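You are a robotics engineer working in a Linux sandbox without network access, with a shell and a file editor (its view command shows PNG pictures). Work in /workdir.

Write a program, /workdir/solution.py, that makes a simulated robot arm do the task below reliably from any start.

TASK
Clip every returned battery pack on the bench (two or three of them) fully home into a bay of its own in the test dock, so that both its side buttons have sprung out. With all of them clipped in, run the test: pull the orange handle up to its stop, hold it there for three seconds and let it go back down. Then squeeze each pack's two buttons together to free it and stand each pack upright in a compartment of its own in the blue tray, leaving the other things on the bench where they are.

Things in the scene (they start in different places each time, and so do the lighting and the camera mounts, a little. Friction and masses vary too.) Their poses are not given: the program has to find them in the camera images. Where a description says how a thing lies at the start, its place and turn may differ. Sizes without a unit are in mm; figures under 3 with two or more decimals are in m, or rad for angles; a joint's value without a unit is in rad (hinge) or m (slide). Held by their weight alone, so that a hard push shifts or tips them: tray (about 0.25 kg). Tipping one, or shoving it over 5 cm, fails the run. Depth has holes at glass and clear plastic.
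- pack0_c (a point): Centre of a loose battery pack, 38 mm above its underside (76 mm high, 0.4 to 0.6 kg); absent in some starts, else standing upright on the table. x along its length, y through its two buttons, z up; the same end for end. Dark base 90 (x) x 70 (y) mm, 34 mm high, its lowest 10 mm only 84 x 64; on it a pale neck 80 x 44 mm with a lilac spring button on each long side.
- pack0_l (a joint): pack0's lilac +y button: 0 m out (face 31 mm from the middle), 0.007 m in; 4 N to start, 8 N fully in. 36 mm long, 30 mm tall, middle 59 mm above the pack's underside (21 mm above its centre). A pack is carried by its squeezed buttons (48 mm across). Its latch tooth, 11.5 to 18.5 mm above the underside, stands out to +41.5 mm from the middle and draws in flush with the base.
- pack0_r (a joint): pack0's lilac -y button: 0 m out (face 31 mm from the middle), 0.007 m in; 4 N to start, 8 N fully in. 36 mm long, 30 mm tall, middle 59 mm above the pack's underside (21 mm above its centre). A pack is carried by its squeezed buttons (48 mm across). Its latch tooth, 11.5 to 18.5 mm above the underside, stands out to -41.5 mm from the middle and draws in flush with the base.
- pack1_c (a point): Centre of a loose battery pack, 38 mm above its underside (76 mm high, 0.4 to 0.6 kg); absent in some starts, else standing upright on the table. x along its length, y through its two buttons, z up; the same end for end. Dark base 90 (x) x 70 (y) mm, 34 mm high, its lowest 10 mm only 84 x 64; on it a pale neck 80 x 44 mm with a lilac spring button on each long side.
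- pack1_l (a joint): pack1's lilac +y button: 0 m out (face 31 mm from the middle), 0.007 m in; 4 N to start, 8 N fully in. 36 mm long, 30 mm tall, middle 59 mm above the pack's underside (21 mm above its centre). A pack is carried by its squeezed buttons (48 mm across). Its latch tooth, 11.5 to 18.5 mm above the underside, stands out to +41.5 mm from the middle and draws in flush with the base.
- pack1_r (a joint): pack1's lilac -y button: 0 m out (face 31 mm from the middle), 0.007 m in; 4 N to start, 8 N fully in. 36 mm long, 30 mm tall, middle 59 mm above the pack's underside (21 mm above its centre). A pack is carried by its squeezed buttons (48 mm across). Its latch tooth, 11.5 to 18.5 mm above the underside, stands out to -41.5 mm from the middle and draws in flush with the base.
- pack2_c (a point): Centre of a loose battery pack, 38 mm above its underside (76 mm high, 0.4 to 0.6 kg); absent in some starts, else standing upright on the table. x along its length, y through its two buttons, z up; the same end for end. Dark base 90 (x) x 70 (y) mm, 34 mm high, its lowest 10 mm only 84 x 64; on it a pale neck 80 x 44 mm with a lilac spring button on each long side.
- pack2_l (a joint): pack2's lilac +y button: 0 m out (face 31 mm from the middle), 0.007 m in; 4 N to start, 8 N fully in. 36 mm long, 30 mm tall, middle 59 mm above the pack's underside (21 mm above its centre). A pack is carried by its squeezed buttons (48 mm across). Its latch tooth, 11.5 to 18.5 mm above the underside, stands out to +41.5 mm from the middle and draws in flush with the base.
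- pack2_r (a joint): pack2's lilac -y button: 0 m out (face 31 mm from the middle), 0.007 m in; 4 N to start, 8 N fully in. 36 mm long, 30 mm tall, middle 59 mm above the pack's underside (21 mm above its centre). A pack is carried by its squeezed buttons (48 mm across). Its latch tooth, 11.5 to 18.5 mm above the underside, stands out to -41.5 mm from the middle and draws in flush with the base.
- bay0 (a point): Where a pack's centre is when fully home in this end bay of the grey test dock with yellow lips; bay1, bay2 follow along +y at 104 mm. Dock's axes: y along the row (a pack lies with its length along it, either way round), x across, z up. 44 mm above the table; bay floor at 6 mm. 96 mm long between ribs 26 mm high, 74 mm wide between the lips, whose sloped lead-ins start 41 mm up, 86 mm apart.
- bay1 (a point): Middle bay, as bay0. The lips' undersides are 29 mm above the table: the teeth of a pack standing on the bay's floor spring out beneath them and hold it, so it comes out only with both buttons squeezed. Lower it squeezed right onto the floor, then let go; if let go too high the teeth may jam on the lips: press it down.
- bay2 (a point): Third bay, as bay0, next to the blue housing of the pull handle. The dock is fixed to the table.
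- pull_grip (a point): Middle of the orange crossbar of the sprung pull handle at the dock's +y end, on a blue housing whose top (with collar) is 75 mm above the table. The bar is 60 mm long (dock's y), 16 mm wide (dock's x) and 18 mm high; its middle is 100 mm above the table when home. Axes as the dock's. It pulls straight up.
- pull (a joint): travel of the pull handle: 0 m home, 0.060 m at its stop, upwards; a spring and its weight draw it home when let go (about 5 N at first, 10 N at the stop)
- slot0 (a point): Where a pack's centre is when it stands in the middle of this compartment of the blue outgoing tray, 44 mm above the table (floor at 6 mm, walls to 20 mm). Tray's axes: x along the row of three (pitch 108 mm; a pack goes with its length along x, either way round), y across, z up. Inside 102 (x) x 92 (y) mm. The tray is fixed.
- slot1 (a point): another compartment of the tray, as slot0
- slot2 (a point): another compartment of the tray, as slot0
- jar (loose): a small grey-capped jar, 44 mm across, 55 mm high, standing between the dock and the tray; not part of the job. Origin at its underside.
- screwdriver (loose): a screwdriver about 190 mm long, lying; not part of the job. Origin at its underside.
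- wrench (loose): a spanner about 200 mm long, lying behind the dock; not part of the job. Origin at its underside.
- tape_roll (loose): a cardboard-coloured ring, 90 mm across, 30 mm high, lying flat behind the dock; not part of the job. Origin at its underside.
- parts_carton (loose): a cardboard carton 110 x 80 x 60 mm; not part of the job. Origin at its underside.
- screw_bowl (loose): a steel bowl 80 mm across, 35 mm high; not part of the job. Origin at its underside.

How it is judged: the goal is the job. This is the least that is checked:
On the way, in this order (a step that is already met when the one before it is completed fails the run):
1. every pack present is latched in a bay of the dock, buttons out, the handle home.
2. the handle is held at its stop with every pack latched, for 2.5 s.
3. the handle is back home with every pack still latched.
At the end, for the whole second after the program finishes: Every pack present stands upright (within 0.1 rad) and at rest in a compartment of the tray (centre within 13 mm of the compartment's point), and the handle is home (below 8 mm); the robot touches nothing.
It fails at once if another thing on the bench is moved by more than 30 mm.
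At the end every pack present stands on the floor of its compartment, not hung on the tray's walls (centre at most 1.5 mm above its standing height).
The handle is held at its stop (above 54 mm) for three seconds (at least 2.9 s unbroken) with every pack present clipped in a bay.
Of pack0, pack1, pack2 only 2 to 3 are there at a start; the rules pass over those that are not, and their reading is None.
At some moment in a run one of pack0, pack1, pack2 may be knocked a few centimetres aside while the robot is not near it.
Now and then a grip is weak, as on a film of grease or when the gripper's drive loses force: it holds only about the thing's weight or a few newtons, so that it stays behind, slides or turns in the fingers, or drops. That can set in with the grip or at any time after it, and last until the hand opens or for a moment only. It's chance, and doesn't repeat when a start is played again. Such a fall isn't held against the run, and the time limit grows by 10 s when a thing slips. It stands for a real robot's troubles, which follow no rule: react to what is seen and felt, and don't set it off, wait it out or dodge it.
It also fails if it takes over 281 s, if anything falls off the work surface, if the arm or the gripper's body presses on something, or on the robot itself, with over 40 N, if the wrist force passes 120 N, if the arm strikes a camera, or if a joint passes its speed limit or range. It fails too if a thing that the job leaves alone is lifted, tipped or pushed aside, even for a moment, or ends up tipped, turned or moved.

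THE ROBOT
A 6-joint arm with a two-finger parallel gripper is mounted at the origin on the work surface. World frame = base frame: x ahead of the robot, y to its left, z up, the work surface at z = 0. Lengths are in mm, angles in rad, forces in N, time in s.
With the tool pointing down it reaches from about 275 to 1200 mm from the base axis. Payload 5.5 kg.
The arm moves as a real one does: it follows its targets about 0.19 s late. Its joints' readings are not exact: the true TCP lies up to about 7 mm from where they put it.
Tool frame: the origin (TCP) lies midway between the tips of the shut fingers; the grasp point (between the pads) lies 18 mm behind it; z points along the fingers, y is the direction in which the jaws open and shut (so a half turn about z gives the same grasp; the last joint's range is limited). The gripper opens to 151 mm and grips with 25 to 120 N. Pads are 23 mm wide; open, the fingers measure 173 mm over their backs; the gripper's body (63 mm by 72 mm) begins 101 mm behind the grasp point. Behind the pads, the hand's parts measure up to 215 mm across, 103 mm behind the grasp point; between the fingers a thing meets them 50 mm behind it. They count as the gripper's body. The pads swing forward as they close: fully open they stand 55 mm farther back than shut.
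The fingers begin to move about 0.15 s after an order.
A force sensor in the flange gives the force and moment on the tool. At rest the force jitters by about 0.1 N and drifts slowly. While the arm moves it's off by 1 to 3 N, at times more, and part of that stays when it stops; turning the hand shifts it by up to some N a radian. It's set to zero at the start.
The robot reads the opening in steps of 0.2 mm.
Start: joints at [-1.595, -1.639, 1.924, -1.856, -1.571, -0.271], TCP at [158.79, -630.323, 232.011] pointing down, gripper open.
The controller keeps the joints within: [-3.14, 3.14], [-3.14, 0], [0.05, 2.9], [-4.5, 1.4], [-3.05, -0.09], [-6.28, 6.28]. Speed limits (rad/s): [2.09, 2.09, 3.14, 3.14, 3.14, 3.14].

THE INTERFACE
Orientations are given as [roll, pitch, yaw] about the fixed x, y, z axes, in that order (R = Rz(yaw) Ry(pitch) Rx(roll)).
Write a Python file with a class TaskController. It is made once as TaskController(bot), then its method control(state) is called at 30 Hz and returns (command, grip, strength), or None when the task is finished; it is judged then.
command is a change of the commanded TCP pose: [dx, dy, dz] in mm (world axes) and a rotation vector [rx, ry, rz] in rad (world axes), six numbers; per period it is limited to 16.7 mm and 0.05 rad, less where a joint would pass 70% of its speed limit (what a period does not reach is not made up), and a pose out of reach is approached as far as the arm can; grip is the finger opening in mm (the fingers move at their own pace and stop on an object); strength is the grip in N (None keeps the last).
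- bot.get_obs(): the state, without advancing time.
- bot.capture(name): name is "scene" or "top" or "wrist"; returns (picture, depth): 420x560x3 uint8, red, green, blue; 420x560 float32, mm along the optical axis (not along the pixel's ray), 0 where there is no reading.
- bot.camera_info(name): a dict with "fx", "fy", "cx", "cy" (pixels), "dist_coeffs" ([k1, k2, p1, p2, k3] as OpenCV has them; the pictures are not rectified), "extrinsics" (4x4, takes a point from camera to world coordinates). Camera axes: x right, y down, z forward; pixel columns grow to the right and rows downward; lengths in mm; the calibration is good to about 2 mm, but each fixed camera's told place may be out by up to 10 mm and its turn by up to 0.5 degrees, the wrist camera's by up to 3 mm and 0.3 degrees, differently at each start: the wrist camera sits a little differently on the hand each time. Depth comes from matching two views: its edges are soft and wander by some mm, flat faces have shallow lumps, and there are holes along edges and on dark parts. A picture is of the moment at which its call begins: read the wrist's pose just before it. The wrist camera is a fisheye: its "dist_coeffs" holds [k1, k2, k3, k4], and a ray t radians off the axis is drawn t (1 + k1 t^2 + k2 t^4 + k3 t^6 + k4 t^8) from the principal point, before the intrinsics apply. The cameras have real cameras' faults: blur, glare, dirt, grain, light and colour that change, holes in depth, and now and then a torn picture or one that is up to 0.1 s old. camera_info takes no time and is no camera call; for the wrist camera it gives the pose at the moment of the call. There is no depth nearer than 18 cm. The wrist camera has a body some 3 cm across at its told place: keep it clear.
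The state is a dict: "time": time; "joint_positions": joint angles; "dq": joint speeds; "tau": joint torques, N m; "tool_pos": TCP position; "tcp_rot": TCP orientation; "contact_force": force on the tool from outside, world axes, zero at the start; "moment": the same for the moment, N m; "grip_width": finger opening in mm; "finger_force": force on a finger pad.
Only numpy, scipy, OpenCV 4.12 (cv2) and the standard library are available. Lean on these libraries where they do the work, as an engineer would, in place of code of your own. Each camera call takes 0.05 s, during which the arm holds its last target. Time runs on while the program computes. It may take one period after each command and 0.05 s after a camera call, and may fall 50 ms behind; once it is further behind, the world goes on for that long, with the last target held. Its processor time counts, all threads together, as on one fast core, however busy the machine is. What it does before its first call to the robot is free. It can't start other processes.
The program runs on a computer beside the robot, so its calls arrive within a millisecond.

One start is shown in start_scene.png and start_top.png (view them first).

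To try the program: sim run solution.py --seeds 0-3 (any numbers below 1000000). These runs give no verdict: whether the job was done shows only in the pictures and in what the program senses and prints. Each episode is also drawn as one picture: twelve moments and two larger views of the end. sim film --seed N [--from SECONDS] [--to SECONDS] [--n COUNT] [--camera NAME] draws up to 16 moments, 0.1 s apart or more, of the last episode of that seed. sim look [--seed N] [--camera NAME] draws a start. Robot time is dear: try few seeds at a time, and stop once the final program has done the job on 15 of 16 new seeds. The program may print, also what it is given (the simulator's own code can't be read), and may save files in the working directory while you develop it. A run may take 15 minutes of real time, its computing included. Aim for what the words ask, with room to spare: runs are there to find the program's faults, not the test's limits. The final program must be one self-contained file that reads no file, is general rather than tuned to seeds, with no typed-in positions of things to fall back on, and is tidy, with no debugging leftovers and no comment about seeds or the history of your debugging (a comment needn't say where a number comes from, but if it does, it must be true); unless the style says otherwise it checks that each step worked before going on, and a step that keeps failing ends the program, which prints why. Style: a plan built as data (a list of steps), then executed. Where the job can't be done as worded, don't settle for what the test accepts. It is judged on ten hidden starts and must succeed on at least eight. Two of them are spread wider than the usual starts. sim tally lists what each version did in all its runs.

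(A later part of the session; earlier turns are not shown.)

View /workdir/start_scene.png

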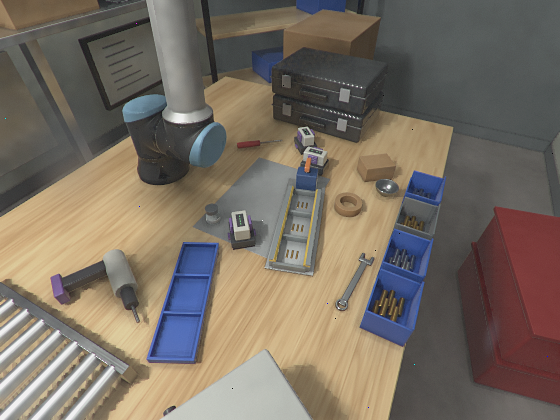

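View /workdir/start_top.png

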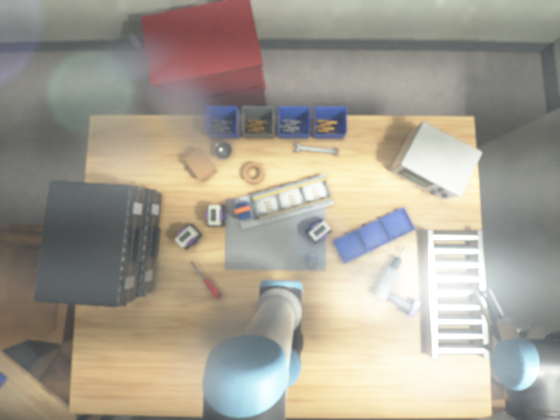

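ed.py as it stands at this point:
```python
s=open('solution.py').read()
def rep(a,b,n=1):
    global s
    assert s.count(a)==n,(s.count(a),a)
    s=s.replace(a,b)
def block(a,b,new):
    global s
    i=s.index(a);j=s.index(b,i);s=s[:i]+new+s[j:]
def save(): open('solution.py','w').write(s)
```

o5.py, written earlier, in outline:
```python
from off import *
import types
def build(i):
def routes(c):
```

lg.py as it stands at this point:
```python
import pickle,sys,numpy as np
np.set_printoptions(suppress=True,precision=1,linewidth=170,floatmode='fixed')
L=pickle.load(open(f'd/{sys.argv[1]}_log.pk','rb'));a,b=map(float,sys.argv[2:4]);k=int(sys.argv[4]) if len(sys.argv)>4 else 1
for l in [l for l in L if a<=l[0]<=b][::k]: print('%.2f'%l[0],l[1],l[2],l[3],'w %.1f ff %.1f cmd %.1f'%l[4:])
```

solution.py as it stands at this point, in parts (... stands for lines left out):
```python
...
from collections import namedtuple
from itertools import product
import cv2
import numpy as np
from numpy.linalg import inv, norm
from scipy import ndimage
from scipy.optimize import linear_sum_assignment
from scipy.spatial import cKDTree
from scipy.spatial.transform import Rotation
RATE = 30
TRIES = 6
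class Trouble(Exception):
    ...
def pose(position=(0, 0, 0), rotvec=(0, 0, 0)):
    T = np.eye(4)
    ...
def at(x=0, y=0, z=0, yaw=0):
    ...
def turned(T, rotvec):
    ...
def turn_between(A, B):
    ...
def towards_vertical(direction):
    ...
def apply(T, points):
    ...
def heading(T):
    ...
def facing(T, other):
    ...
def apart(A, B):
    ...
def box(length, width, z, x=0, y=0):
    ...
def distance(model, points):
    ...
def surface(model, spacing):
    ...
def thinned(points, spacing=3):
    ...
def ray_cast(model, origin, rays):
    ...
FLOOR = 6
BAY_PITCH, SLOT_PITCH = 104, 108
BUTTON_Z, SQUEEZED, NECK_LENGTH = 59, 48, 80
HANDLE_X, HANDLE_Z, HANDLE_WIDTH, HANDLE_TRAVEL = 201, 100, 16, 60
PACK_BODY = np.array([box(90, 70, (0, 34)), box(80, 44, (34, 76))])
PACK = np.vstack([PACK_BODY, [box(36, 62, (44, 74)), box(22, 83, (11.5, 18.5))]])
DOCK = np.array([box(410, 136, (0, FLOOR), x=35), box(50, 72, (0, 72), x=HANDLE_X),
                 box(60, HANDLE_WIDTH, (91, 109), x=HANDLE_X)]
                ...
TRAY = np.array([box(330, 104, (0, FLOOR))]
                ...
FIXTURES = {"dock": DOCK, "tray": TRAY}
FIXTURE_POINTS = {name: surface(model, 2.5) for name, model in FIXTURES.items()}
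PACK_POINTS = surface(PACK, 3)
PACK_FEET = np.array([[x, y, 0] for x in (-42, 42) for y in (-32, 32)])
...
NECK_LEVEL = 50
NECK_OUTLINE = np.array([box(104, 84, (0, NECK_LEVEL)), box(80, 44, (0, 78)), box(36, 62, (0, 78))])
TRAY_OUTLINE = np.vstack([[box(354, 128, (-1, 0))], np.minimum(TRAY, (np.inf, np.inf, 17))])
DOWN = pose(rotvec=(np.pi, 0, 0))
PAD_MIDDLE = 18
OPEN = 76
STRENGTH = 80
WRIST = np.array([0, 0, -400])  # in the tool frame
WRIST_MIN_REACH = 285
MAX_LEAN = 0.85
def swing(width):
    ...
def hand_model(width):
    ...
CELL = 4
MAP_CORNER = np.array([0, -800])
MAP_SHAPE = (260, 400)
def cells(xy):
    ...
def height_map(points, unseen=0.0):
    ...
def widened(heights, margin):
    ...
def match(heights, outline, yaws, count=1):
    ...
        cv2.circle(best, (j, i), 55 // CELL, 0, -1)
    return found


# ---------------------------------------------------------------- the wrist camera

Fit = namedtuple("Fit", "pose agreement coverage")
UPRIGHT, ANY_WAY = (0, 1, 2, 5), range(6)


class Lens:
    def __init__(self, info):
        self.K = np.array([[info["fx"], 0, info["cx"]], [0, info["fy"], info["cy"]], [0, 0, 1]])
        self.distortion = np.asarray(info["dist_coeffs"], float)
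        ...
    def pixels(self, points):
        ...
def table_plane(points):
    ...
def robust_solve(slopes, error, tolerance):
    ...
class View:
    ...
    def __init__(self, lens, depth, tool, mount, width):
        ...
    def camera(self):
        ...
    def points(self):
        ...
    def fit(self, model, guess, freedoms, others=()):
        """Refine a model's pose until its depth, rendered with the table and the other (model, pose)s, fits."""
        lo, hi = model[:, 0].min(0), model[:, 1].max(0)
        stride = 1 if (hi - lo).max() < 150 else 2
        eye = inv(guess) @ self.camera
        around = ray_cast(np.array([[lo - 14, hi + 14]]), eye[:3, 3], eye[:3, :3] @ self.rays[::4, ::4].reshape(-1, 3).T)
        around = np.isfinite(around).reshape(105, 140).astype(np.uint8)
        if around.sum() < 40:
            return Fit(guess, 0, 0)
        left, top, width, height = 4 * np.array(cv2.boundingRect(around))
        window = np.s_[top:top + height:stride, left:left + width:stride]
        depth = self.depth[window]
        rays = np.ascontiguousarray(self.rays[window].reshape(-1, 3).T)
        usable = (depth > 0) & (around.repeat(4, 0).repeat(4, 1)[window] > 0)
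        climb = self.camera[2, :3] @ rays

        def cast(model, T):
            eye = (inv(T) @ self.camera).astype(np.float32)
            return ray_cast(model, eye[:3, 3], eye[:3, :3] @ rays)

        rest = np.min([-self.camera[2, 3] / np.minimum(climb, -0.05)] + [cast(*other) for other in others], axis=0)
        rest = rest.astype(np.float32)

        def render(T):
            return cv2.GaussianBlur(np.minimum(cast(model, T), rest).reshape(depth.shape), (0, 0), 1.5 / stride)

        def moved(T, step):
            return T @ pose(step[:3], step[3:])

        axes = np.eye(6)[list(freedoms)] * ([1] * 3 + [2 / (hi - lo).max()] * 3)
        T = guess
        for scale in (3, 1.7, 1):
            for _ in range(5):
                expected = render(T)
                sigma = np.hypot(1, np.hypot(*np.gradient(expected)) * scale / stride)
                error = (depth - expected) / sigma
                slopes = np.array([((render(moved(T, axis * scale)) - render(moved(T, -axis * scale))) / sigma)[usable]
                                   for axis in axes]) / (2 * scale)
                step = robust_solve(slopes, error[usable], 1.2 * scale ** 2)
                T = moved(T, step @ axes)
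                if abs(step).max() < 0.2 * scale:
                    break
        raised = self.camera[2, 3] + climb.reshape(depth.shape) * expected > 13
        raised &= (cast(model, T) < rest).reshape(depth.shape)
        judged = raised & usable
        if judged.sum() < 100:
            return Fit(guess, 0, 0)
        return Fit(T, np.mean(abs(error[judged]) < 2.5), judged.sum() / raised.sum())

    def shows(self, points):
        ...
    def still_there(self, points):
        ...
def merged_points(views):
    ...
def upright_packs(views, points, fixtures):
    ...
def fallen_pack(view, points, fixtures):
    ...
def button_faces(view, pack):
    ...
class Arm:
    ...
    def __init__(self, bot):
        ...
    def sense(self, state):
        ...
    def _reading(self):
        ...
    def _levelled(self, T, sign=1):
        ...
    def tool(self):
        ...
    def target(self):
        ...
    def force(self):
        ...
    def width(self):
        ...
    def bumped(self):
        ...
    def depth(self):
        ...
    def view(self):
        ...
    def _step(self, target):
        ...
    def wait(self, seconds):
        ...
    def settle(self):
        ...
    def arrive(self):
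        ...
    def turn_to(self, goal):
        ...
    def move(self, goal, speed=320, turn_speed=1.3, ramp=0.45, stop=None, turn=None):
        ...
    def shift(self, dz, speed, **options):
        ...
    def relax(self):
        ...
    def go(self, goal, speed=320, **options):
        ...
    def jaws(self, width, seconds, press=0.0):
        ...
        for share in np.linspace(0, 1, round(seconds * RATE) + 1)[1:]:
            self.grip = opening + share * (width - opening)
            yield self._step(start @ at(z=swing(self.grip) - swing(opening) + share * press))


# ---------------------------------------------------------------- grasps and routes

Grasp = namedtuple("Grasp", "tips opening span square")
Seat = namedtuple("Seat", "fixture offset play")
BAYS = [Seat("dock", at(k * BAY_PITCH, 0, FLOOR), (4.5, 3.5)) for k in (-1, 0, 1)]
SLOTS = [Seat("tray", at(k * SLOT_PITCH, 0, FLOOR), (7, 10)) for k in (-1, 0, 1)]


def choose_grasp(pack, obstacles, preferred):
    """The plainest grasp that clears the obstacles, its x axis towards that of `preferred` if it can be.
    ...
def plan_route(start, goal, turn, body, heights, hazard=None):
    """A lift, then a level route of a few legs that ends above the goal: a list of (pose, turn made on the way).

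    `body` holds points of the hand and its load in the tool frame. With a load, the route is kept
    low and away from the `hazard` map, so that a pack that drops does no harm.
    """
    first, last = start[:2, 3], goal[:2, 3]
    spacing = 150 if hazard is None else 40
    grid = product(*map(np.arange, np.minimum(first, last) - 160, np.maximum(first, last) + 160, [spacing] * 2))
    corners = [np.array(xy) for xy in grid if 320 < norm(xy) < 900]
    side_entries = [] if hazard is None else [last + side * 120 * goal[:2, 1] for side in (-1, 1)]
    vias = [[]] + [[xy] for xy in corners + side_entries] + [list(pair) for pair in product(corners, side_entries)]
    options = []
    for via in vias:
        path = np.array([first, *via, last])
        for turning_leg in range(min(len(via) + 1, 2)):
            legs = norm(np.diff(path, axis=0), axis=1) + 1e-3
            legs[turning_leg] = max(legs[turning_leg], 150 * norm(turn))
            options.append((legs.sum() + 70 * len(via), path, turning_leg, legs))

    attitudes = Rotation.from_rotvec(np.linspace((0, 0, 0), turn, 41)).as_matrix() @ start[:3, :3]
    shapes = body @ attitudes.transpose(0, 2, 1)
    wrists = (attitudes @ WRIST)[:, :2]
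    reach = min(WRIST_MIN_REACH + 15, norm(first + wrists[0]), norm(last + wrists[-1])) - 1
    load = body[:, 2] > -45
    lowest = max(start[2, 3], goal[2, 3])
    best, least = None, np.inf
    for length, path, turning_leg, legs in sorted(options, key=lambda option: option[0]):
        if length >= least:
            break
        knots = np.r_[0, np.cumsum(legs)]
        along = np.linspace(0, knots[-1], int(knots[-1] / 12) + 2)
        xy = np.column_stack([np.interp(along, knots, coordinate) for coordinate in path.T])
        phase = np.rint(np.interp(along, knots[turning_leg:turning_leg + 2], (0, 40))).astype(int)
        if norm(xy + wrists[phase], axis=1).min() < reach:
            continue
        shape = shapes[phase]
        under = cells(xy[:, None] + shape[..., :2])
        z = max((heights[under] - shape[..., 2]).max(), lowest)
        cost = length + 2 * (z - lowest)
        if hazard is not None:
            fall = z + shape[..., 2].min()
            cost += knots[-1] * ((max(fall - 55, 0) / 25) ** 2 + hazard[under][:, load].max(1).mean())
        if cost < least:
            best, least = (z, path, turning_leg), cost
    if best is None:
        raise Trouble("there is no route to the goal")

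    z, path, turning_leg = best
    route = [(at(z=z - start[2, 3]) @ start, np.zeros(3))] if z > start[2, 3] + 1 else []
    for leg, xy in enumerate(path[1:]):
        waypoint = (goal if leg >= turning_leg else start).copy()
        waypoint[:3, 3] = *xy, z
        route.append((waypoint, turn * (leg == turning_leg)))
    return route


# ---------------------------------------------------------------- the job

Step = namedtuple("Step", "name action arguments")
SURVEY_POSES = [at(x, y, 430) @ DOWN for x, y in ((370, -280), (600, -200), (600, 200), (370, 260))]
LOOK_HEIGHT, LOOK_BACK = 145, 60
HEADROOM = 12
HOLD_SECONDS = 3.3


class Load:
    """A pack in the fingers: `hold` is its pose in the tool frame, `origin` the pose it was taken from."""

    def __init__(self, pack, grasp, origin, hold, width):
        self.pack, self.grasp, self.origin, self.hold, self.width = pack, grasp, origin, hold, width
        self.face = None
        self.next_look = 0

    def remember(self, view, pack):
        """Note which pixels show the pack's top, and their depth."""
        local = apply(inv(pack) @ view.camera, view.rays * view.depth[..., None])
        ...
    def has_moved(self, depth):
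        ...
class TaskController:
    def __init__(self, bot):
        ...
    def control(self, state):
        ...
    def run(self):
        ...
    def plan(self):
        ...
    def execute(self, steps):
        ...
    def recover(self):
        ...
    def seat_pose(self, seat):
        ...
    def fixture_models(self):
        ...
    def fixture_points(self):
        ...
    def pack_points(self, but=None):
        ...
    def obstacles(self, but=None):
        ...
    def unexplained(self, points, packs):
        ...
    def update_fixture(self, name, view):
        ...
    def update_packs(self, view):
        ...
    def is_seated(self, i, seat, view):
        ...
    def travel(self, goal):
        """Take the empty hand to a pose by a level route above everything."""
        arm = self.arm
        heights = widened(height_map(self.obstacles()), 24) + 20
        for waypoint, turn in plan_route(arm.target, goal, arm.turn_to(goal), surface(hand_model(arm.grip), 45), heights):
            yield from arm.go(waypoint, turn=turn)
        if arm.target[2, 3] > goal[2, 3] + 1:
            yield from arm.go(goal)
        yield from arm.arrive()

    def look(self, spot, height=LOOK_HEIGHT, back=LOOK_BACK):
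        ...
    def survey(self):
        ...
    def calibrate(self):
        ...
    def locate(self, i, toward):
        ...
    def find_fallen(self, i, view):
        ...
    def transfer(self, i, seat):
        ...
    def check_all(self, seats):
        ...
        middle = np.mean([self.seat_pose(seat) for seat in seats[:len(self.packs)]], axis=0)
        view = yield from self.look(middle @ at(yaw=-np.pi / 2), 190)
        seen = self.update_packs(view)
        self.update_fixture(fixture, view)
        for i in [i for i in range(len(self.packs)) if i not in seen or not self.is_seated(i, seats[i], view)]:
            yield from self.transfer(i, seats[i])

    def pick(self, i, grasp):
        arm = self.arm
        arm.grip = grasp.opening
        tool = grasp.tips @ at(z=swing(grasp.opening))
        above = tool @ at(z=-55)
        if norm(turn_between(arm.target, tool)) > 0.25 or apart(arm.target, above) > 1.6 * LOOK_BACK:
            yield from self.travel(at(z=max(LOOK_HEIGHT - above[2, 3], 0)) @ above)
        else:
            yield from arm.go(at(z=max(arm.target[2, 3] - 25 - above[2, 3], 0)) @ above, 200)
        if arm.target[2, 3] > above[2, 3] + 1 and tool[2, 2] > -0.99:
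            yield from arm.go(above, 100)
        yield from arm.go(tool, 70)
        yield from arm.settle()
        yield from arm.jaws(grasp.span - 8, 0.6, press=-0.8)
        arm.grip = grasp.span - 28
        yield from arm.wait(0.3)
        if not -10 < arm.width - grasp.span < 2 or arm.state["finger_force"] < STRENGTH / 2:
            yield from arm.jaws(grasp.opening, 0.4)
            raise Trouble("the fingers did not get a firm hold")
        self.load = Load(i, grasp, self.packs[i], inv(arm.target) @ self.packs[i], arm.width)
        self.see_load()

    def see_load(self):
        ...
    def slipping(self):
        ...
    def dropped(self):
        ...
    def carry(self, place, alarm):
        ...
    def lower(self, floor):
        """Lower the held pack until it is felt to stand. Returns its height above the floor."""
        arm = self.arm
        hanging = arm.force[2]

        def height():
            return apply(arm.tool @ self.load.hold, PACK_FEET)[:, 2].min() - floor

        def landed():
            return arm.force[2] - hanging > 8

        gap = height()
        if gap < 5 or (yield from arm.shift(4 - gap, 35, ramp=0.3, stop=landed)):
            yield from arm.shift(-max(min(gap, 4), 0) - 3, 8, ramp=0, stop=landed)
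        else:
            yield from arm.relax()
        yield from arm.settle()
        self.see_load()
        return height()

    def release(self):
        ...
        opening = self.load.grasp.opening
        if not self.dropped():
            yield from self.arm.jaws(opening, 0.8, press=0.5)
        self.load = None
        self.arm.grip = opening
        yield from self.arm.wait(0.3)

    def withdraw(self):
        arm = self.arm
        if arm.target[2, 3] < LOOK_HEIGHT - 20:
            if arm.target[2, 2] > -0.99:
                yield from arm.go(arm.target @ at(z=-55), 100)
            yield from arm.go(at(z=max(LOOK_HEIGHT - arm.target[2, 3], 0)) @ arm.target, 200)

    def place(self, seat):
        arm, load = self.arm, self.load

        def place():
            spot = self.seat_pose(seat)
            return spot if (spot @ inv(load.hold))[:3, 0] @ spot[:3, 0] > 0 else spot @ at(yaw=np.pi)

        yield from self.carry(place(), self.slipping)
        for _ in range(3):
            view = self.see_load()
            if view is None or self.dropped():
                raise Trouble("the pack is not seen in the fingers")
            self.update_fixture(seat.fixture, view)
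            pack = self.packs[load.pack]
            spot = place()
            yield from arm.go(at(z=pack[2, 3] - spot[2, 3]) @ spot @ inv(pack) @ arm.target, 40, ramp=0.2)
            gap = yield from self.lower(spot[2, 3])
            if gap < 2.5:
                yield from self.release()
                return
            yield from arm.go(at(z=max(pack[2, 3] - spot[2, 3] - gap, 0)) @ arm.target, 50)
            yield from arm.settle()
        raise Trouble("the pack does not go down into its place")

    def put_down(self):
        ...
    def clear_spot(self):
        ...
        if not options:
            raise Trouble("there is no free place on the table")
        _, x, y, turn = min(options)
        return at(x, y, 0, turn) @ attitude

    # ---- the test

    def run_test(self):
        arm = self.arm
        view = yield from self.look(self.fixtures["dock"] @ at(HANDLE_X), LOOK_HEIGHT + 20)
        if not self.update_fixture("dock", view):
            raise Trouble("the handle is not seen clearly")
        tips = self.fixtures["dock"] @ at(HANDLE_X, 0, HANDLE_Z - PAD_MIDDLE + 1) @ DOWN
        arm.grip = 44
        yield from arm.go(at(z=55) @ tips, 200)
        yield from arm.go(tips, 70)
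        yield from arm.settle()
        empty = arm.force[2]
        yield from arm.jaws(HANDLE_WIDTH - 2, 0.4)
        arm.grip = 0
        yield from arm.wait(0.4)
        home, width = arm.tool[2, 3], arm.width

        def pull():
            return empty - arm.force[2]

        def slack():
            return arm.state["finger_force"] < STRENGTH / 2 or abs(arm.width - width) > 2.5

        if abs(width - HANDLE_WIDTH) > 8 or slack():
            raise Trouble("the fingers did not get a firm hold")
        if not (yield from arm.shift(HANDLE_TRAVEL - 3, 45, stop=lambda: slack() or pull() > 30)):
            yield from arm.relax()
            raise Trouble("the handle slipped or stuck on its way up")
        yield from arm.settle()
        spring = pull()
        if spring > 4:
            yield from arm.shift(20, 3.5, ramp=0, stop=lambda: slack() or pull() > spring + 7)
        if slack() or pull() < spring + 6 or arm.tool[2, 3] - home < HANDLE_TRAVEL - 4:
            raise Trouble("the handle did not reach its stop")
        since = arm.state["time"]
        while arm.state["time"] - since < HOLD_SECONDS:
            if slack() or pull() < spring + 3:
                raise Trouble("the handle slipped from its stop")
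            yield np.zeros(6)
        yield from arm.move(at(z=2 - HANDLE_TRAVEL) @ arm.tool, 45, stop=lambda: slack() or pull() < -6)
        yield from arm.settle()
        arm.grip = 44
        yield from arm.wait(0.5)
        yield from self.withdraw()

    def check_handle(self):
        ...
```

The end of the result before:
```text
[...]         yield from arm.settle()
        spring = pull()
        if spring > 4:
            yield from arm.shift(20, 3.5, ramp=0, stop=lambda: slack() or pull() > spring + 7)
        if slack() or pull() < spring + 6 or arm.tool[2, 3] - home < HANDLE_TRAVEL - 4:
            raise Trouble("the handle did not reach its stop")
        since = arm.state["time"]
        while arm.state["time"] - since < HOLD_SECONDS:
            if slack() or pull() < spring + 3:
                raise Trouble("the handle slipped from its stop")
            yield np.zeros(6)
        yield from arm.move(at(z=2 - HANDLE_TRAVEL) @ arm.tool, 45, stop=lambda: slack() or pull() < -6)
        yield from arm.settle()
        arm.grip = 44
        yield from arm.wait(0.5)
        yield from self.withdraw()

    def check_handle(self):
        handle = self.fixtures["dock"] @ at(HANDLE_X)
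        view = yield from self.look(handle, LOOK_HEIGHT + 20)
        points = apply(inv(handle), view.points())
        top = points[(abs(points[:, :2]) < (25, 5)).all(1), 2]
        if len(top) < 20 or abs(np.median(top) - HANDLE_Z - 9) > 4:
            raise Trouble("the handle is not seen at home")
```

```bash
cd /workdir; python3 - <<'E'
from ed import *
rep('''        """Refine a model's pose until its depth, rendered with the table and the other (model, pose)s, fits."""''','''        """Refine a model's pose until its rendered depth matches the picture.

        `others` are the (model, pose) pairs of known things to render with it. The result tells what
        share of the model's pixels agree with the picture, and what share of them have a reading.
        """''')
rep("        around = ray_cast(np.array([[lo - 14, hi + 14]]), eye[:3, 3], eye[:3, :3] @ self.rays[::4, ::4].reshape(-1, 3).T)","        coarse_rays = eye[:3, :3] @ self.rays[::4, ::4].reshape(-1, 3).T\n        around = ray_cast(np.array([[lo - 14, hi + 14]]), eye[:3, 3], coarse_rays)")
rep("UPRIGHT, ANY_WAY = (0, 1, 2, 5), range(6)","UPRIGHT, ANY_WAY = (0, 1, 2, 5), range(6)  # freedoms of a fit: shifts along x, y, z, then turns about them")
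rep('''        for waypoint, turn in plan_route(arm.target, goal, arm.turn_to(goal), surface(hand_model(arm.grip), 45), heights):''','''        body = surface(hand_model(arm.grip), 45)
        for waypoint, turn in plan_route(arm.target, goal, arm.turn_to(goal), body, heights):''')
rep("            return arm.force[2] - hanging > 8","            return arm.force[2] - hanging > 8 or self.dropped()")
rep('''    def place(self, seat):
        arm, load = self.arm, self.load

        def place():
            spot = self.seat_pose(seat)
            return spot if (spot @ inv(load.hold))[:3, 0] @ spot[:3, 0] > 0 else spot @ at(yaw=np.pi)

        yield from self.carry(place(), self.slipping)''','''    def place(self, seat):
        """Carry the held pack to a seat, line it up by one picture of both, lower it and let go."""
        arm, load = self.arm, self.load
        # The hand heads along the row, so that the camera has the seats still empty before it.
        way_round = at(yaw=0 if load.hold[0, 0] > 0 else np.pi)
        yield from self.carry(self.seat_pose(seat) @ way_round, self.slipping)''')
rep("            spot = place()\n","            spot = self.seat_pose(seat) @ way_round\n")
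rep('''    def pick(self, i, grasp):
''','''    def pick(self, i, grasp):
        """Go down over pack i and squeeze it."""
''')
rep('''    def withdraw(self):
''','''    def withdraw(self):
        """Draw the open hand back along its fingers and up."""
''')
rep('''    def run_test(self):
''','''    def run_test(self):
        """Pull the handle until the stop is felt, keep it pulled against the stop, and let it down."""
''')
rep('''Grasp = namedtuple("Grasp", "tips opening span square")
Seat = namedtuple("Seat", "fixture offset play")''','''Grasp = namedtuple("Grasp", "tips opening span square")  # the fingertips' pose; widths when open and when holding
Seat = namedtuple("Seat", "fixture offset play")  # play: how far off, along and across, a seated pack may be seen''')
save()
E
awk 'length>120{print FILENAME":"FNR": "length}' solution.py
cat > post.py <<'E'
import sys;sys.path.insert(0,'/workdir')
import numpy as np,dev,solution as S
class TaskController(dev.Base):
    def blobs(s):
        P=s.clutter;P=P[(P[:,2]>6)];L,n=S.ndimage.label(S.height_map(P)>0);k=L[S.cells(P[:,:2])];out=[]
        for j in range(1,n+1):
            q=P[k==j];h=np.percentile(q[:,2],95);q=q[q[:,2]>h*.7]
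            if 60<len(q) and h<70 and abs(q[:,1]).max()<560 and q[:,0].max()<870: out.append([*q[:,:2].mean(0),h])
        return np.array(out)
    def run(s):
        yield from s.execute([S.Step('s',s.survey,())]);a=s.blobs()
        yield from s.execute([S.Step('c',s.calibrate,())]);a=s.blobs()
        ok=yield from s.execute(s.plan());print('RESULT',ok,s.t())
        views=[]
        for g in S.SURVEY_POSES:
            yield from s.arm.go(g);yield from s.arm.settle();views.append(s.arm.view())
        s.clutter=s.unexplained(S.merged_points(views),s.packs);b=s.blobs()
        print('bystanders (height, shift):',[(int(p[2]),round(float(np.linalg.norm(b[:,:2]-p[:2],axis=1).min()),1)) for p in a])
E
echo 0 > verbose; sim run post.py --seeds 10-13
```

```text
seed 10: ran (169.4 s, 13.12 s of it while the program computed)
  peaks (forces smoothed over 0.04 s; joint_speed as a share of its limit): {'wrist_N': 29.26, 'joint_speed': 0.47}
  printed:
    id 400692
    RESULT True 160.0
    bystanders (height, shift): [(25, 0.2), (56, 0.7), (61, 1.3), (9, 9.0)]
seed 11: ran (173.08 s, 13.1 s of it while the program computed)
  peaks (forces smoothed over 0.04 s; joint_speed as a share of its limit): {'wrist_N': 29.89, 'joint_speed': 0.46}
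  printed:
    id 400697
    26.1 s, clip pack 0 into its bay: the pack slipped
    RESULT True 163.7
    bystanders (height, shift): [(25, 1.0), (56, 1.1), (61, 0.8), (30, 1.2), (30, 0.7), (9, 51.2), (9, 49.5), (62, 77.7)]
seed 12: ran (137.13 s, 10.2 s of it while the program computed)
  peaks (forces smoothed over 0.04 s; joint_speed as a share of its limit): {'wrist_N': 77.83, 'joint_speed': 0.51}
  printed:
    id 400642
    28.6 s, clip pack 0 into its bay: the pack slipped
    RESULT True 127.7
    bystanders (height, shift): [(25, 0.7), (55, 0.9), (61, 0.8), (31, 1.4), (9, 2.3), (32, 0.5)]
seed 13: ran (126.16 s, 10.03 s of it while the program computed)
  peaks (forces smoothed over 0.04 s; joint_speed as a share of its limit): {'wrist_N': 30.2, 'joint_speed': 0.45}
  printed:
    id 400730
    RESULT True 116.9
    bystanders (height, shift): [(24, 0.8), (55, 0.7), (61, 0.7), (30, 0.5), (9, 2.9), (30, 2.4)]
seed 10 drawn, picture: /workdir/pics/film_29_10.png
seed 11 drawn, picture: /workdir/pics/film_29_11.png
seed 12 drawn, picture: /workdir/pics/film_29_12.png
seed 13 drawn, picture: /workdir/pics/film_29_13.png
4 run
```

```bash
cd /workdir; python3 - <<'E'
import pickle,numpy as np
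L=pickle.load(open('d/400642_log.pk','rb'));F=np.array([np.linalg.norm(l[2]) for l in L]);print([(round(L[k][0],1),L[k][1],round(F[k])) for k in np.argsort(-F)[:6]])
from o5 import *
c=build(400697);h=S.height_map(c.obstacles());im=cv2.applyColorMap(np.clip(h*2+40,0,255).astype(np.uint8),cv2.COLORMAP_TURBO);im[h==0]=0
cv2.imwrite('a.png',cv2.resize(im[::-1,::-1],None,fx=3,fy=3,interpolation=0))
E
python3 lg.py 400642 28 31.5 2
```

View /workdir/a.png

View /workdir/pics/film_29_11.png

```text
[(29.4, 'release', 79), (29.4, 'release', 75), (29.4, 'release', 72), (29.3, 'release', 71), (29.2, 'lower', 69), (29.2, 'lower', 68)]
28.00 pick [ 2.4 -1.5  0.3] [584.4  74.9  48.4] w 41.8 ff 82.3 cmd 20.0
28.07 pick [ 1.9 -1.6 -0.4] [584.3  74.9  48.4] w 41.8 ff 82.2 cmd 20.0
28.60 put_down [-15.4   2.3  29.8] [585.3  74.8  49.8] w 41.8 ff 82.6 cmd 20.0
28.67 put_down [-8.0  1.5 28.5] [585.2  74.9  49.8] w 41.8 ff 82.5 cmd 20.0
28.73 put_down [-7.8  1.3 28.2] [585.2  74.9  49.8] w 41.8 ff 82.5 cmd 20.0
28.80 put_down [-7.4  1.5 28.4] [585.2  74.9  49.8] w 41.8 ff 82.5 cmd 20.0
28.92 lower [-7.6  1.4 29.1] [585.2  74.9  49.8] w 41.8 ff 82.6 cmd 20.0
28.98 lower [-11.3   1.9  35.7] [585.2  74.9  49.7] w 41.8 ff 83.3 cmd 20.0
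29.05 lower [-18.1   2.5  46.6] [585.2  74.9  49.7] w 41.8 ff 84.6 cmd 20.0
29.12 lower [-23.6   3.5  56.4] [585.3  74.9  49.6] w 41.8 ff 85.8 cmd 20.0
29.18 lower [-26.5   3.2  61.0] [585.3  74.9  49.6] w 41.8 ff 86.4 cmd 20.0
29.25 lower [-28.2   3.4  63.3] [585.3  74.9  49.5] w 41.8 ff 86.7 cmd 20.0
29.37 release [-29.4   3.4  65.3] [585.3  74.9  49.5] w 41.8 ff 86.9 cmd 44.7
29.43 release [-33.0   3.9  71.7] [585.3  74.8  49.5] w 41.8 ff 87.6 cmd 47.5
29.50 release [-20.3   1.4  44.4] [585.2  74.9  49.0] w 44.4 ff 43.6 cmd 50.4
29.57 release [-12.0   1.4  27.3] [585.1  74.9  48.2] w 47.2 ff 15.3 cmd 53.2
29.63 release [-2.3 -0.8 14.8] [585.0  74.9  47.2] w 49.8 ff 7.1 cmd 56.1
29.70 release [-0.5 -0.7 11.6] [585.0  74.8  46.5] w 52.7 ff 6.3 cmd 58.9
29.77 release [ 0.4 -1.2  8.9] [585.0  74.8  45.8] w 55.7 ff 5.4 cmd 61.8
29.83 release [ 1.3 -1.2  7.0] [584.9  74.8  45.2] w 58.5 ff 4.6 cmd 64.6
29.90 release [ 1.9 -1.4  4.7] [584.9  74.9  44.5] w 61.3 ff 3.8 cmd 67.5
29.97 release [ 1.5 -1.7  0.6] [584.5  74.9  43.5] w 64.1 ff 0.0 cmd 70.3
30.03 release [ 1.5 -1.0 -0.1] [584.2  75.0  42.6] w 66.9 ff 0.0 cmd 73.2
30.10 release [ 1.3 -1.4  0.2] [584.2  75.0  41.9] w 69.7 ff 0.0 cmd 76.0
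30.17 release [ 0.9 -1.1 -0.2] [584.2  75.0  41.1] w 72.6 ff 0.0 cmd 76.0
30.23 release [ 1.0 -1.2 -0.3] [584.1  75.0  40.5] w 75.6 ff 0.0 cmd 76.0
30.30 release [ 1.1 -1.1 -0.0] [584.1  75.0  40.2] w 76.0 ff 0.0 cmd 76.0
30.37 release [ 0.9 -1.3  0.1] [584.1  75.0  40.0] w 76.0 ff 0.0 cmd 76.0
30.43 withdraw [ 0.9 -1.4  0.0] [584.2  75.0  39.9] w 76.0 ff 0.0 cmd 76.0
30.50 withdraw [ 0.9 -1.3  0.3] [584.2  75.0  39.9] w 76.0 ff 0.0 cmd 76.0
30.57 withdraw [ 1.1 -1.3 -0.3] [584.1  75.0  40.0] w 76.0 ff 0.0 cmd 76.0
30.63 withdraw [ 1.0 -1.2 -0.7] [584.1  75.0  40.6] w 76.0 ff 0.0 cmd 76.0
30.70 withdraw [ 1.4 -0.8 -0.8] [584.0  75.0  42.5] w 76.0 ff 0.0 cmd 76.0
30.77 withdraw [ 1.3 -1.2 -1.4] [583.9  75.0  46.3] w 76.0 ff 0.0 cmd 76.0
30.83 withdraw [ 1.4  0.0 -1.8] [583.9  75.0  52.7] w 76.0 ff 0.0 cmd 76.0
30.90 withdraw [ 1.3 -1.5 -1.7] [584.0  75.0  61.5] w 76.0 ff 0.0 cmd 76.0
30.97 withdraw [ 0.8 -2.0 -0.9] [584.2  75.0  72.2] w 76.0 ff 0.0 cmd 76.0
31.03 withdraw [ 1.5 -2.1  0.1] [584.4  75.0  84.1] w 76.0 ff 0.0 cmd 76.0
31.10 withdraw [ 1.1 -1.2  0.5] [584.5  74.9  96.6] w 76.0 ff 0.0 cmd 76.0
31.17 withdraw [ 1.7 -0.4  0.3] [584.6  74.9 109.2] w 76.0 ff 0.0 cmd 76.0
31.23 withdraw [ 2.0 -0.3  0.5] [584.7  74.9 121.1] w 76.0 ff 0.0 cmd 76.0
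31.30 withdraw [ 1.9 -0.9  1.0] [584.7  74.9 131.4] w 76.0 ff 0.0 cmd 76.0
31.37 withdraw [ 1.1 -1.5  1.6] [584.7  74.9 139.4] w 76.0 ff 0.0 cmd 76.0
31.43 withdraw [ 1.2 -1.4  1.5] [584.7  74.9 144.9] w 76.0 ff 0.0 cmd 76.0
31.50 locate [ 1.0 -1.3  0.5] [584.5  74.9 148.3] w 76.0 ff 0.0 cmd 76.0
```

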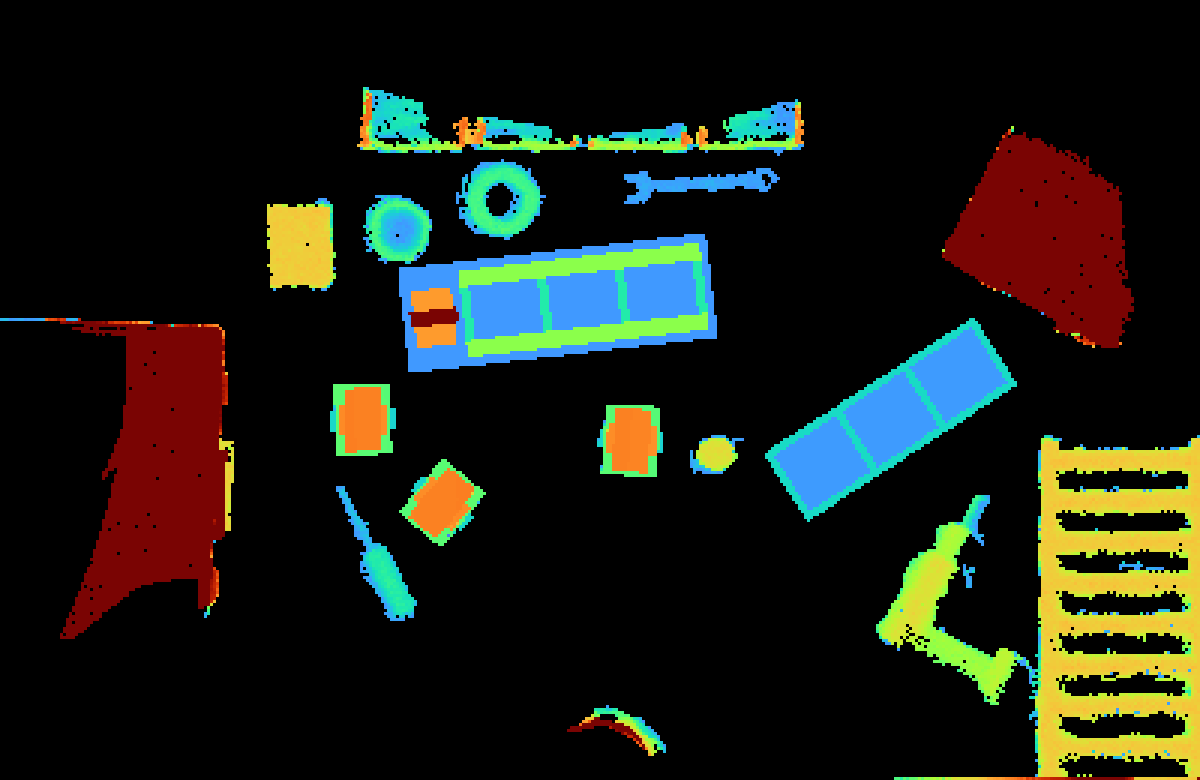

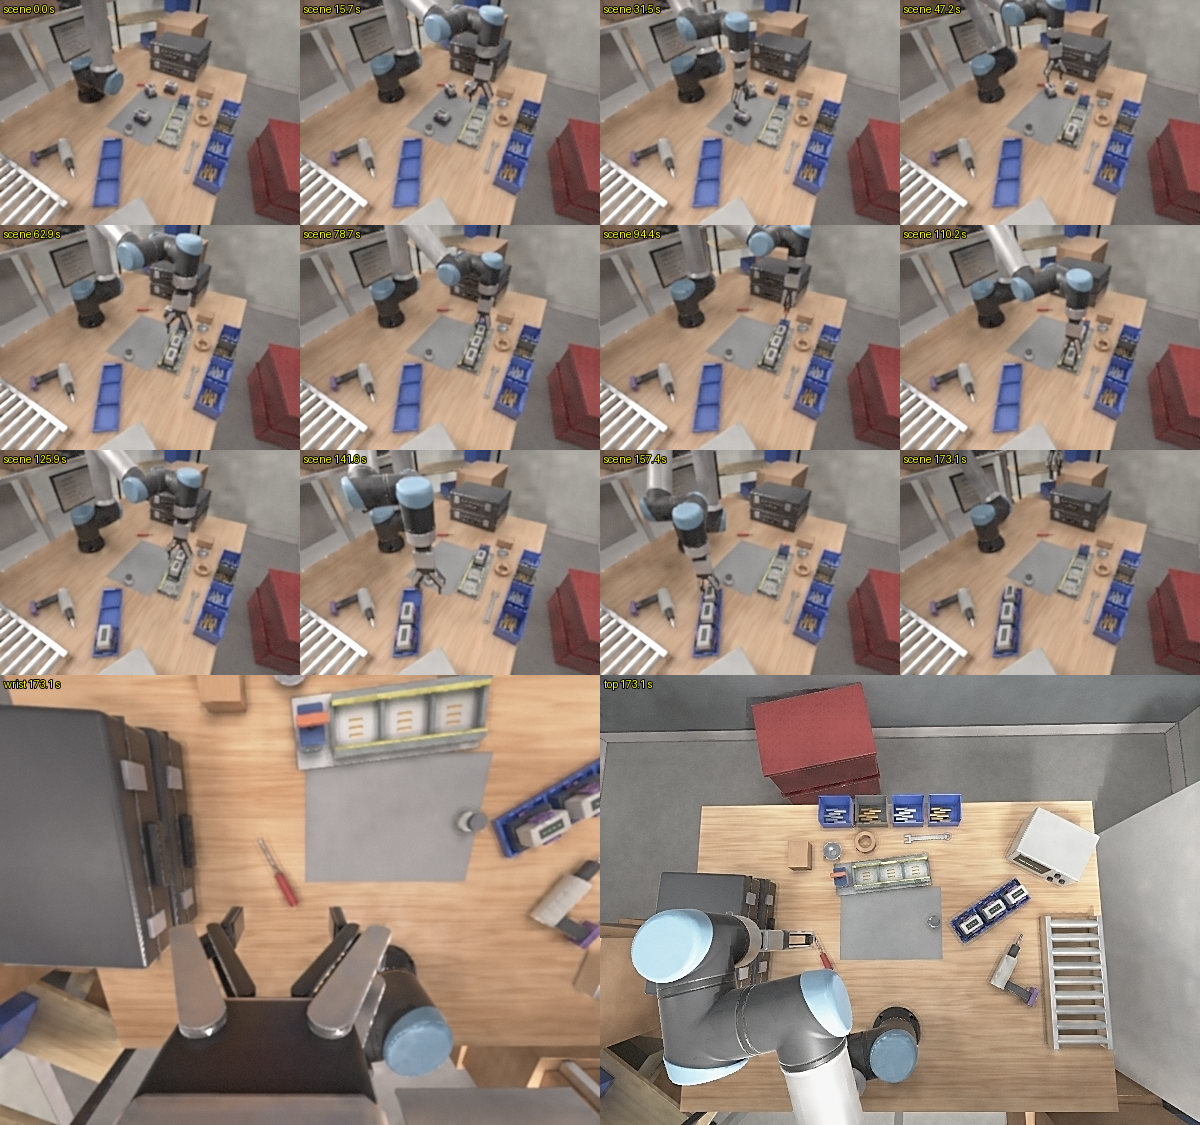

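```bash
cd /workdir; python3 - <<'E'
from ed import *
rep('''    """A pack in the fingers: `hold` is its pose in the tool frame, `origin` the pose it was taken from."""

    def __init__(self, pack, grasp, origin, hold, width):
        self.pack, self.grasp, self.origin, self.hold, self.width = pack, grasp, origin, hold, width
''','''    """A pack in the fingers.

    `hold` is its pose in the tool frame, `origin` the pose it was taken from, `width` the opening
    on it, and `empty` the vertical force that the hand felt without it.
    """

    def __init__(self, pack, grasp, origin, hold, width, empty):
        self.pack, self.grasp, self.origin = pack, grasp, origin
        self.hold, self.width, self.empty = hold, width, empty
''')
rep("        yield from arm.jaws(grasp.span - 8","        empty = arm.force[2]\n        yield from arm.jaws(grasp.span - 8")
rep("@ self.packs[i], arm.width)","@ self.packs[i], arm.width, empty)")
rep("        hanging = arm.force[2]\n","        hanging = min(arm.force[2], self.load.empty + 4)\n")
save()
E
sim run solution.py --seeds 100-107
```

```text
seed 100: ran (121.43 s, 9.98 s of it while the program computed)
  peaks (forces smoothed over 0.04 s; joint_speed as a share of its limit): {'wrist_N': 29.82, 'joint_speed': 0.46}
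  printed:
    The job is done.
seed 101: ran (114.53 s, 8.73 s of it while the program computed)
  peaks (forces smoothed over 0.04 s; joint_speed as a share of its limit): {'wrist_N': 29.04, 'joint_speed': 0.5}
  printed:
    The job is done.
seed 102: ran (136.45 s, 10.0 s of it while the program computed)
  peaks (forces smoothed over 0.04 s; joint_speed as a share of its limit): {'wrist_N': 32.23, 'joint_speed': 0.4}
  printed:
    28.7 s, clip pack 0 into its bay: the pack slipped
    The job is done.
seed 103: ran (120.8 s, 9.9 s of it while the program computed)
  peaks (forces smoothed over 0.04 s; joint_speed as a share of its limit): {'wrist_N': 30.41, 'joint_speed': 0.44}
  printed:
    The job is done.
seed 104: ran (263.22 s, 11.7 s of it while the program computed)
  peaks (forces smoothed over 0.04 s; joint_speed as a share of its limit): {'wrist_N': 28.63, 'joint_speed': 0.48}
  printed:
    123.3 s, stand pack 0 in the tray: the pack is not properly in its place
    130.2 s, stand pack 0 in the tray: the pack slipped
    174.3 s, stand pack 0 in the tray: the pack is not properly in its place
    213.7 s, stand pack 0 in the tray: the pack is not properly in its place
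    219.5 s, stand pack 0 in the tray: the pack slipped
    261.6 s, stand pack 0 in the tray: the pack is not properly in its place
    Stopping: could not stand pack 0 in the tray in 6 tries.
seed 105: ran (120.56 s, 9.47 s of it while the program computed)
  peaks (forces smoothed over 0.04 s; joint_speed as a share of its limit): {'wrist_N': 31.12, 'joint_speed': 0.52}
  printed:
    The job is done.
seed 106: ran (229.34 s, 12.64 s of it while the program computed)
  peaks (forces smoothed over 0.04 s; joint_speed as a share of its limit): {'wrist_N': 28.19, 'joint_speed': 0.44}
  printed:
    106.5 s, stand pack 0 in the tray: the pack is not properly in its place
    124.1 s, stand pack 0 in the tray: the pack slipped
    151.9 s, stand pack 0 in the tray: the pack is not properly in its place
    177.2 s, stand pack 0 in the tray: the pack is not properly in its place
    202.5 s, stand pack 0 in the tray: the pack is not properly in its place
    227.8 s, stand pack 0 in the tray: the pack is not properly in its place
    Stopping: could not stand pack 0 in the tray in 6 tries.
seed 107: ran (171.57 s, 12.07 s of it while the program computed)
  peaks (forces smoothed over 0.04 s; joint_speed as a share of its limit): {'wrist_N': 27.58, 'joint_speed': 0.46}
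  printed:
    The job is done.
seed 100 drawn, picture: /workdir/pics/film_37_100.png
seed 101 drawn, picture: /workdir/pics/film_37_101.png
seed 102 drawn, picture: /workdir/pics/film_37_102.png
seed 103 drawn, picture: /workdir/pics/film_37_103.png
seed 104 drawn, picture: /workdir/pics/film_37_104.png
seed 105 drawn, picture: /workdir/pics/film_37_105.png
seed 106 drawn, picture: /workdir/pics/film_37_106.png
seed 107 drawn, picture: /workdir/pics/film_37_107.png
8 run
```

View /workdir/pics/film_37_104.png

View /workdir/pics/film_37_106.png

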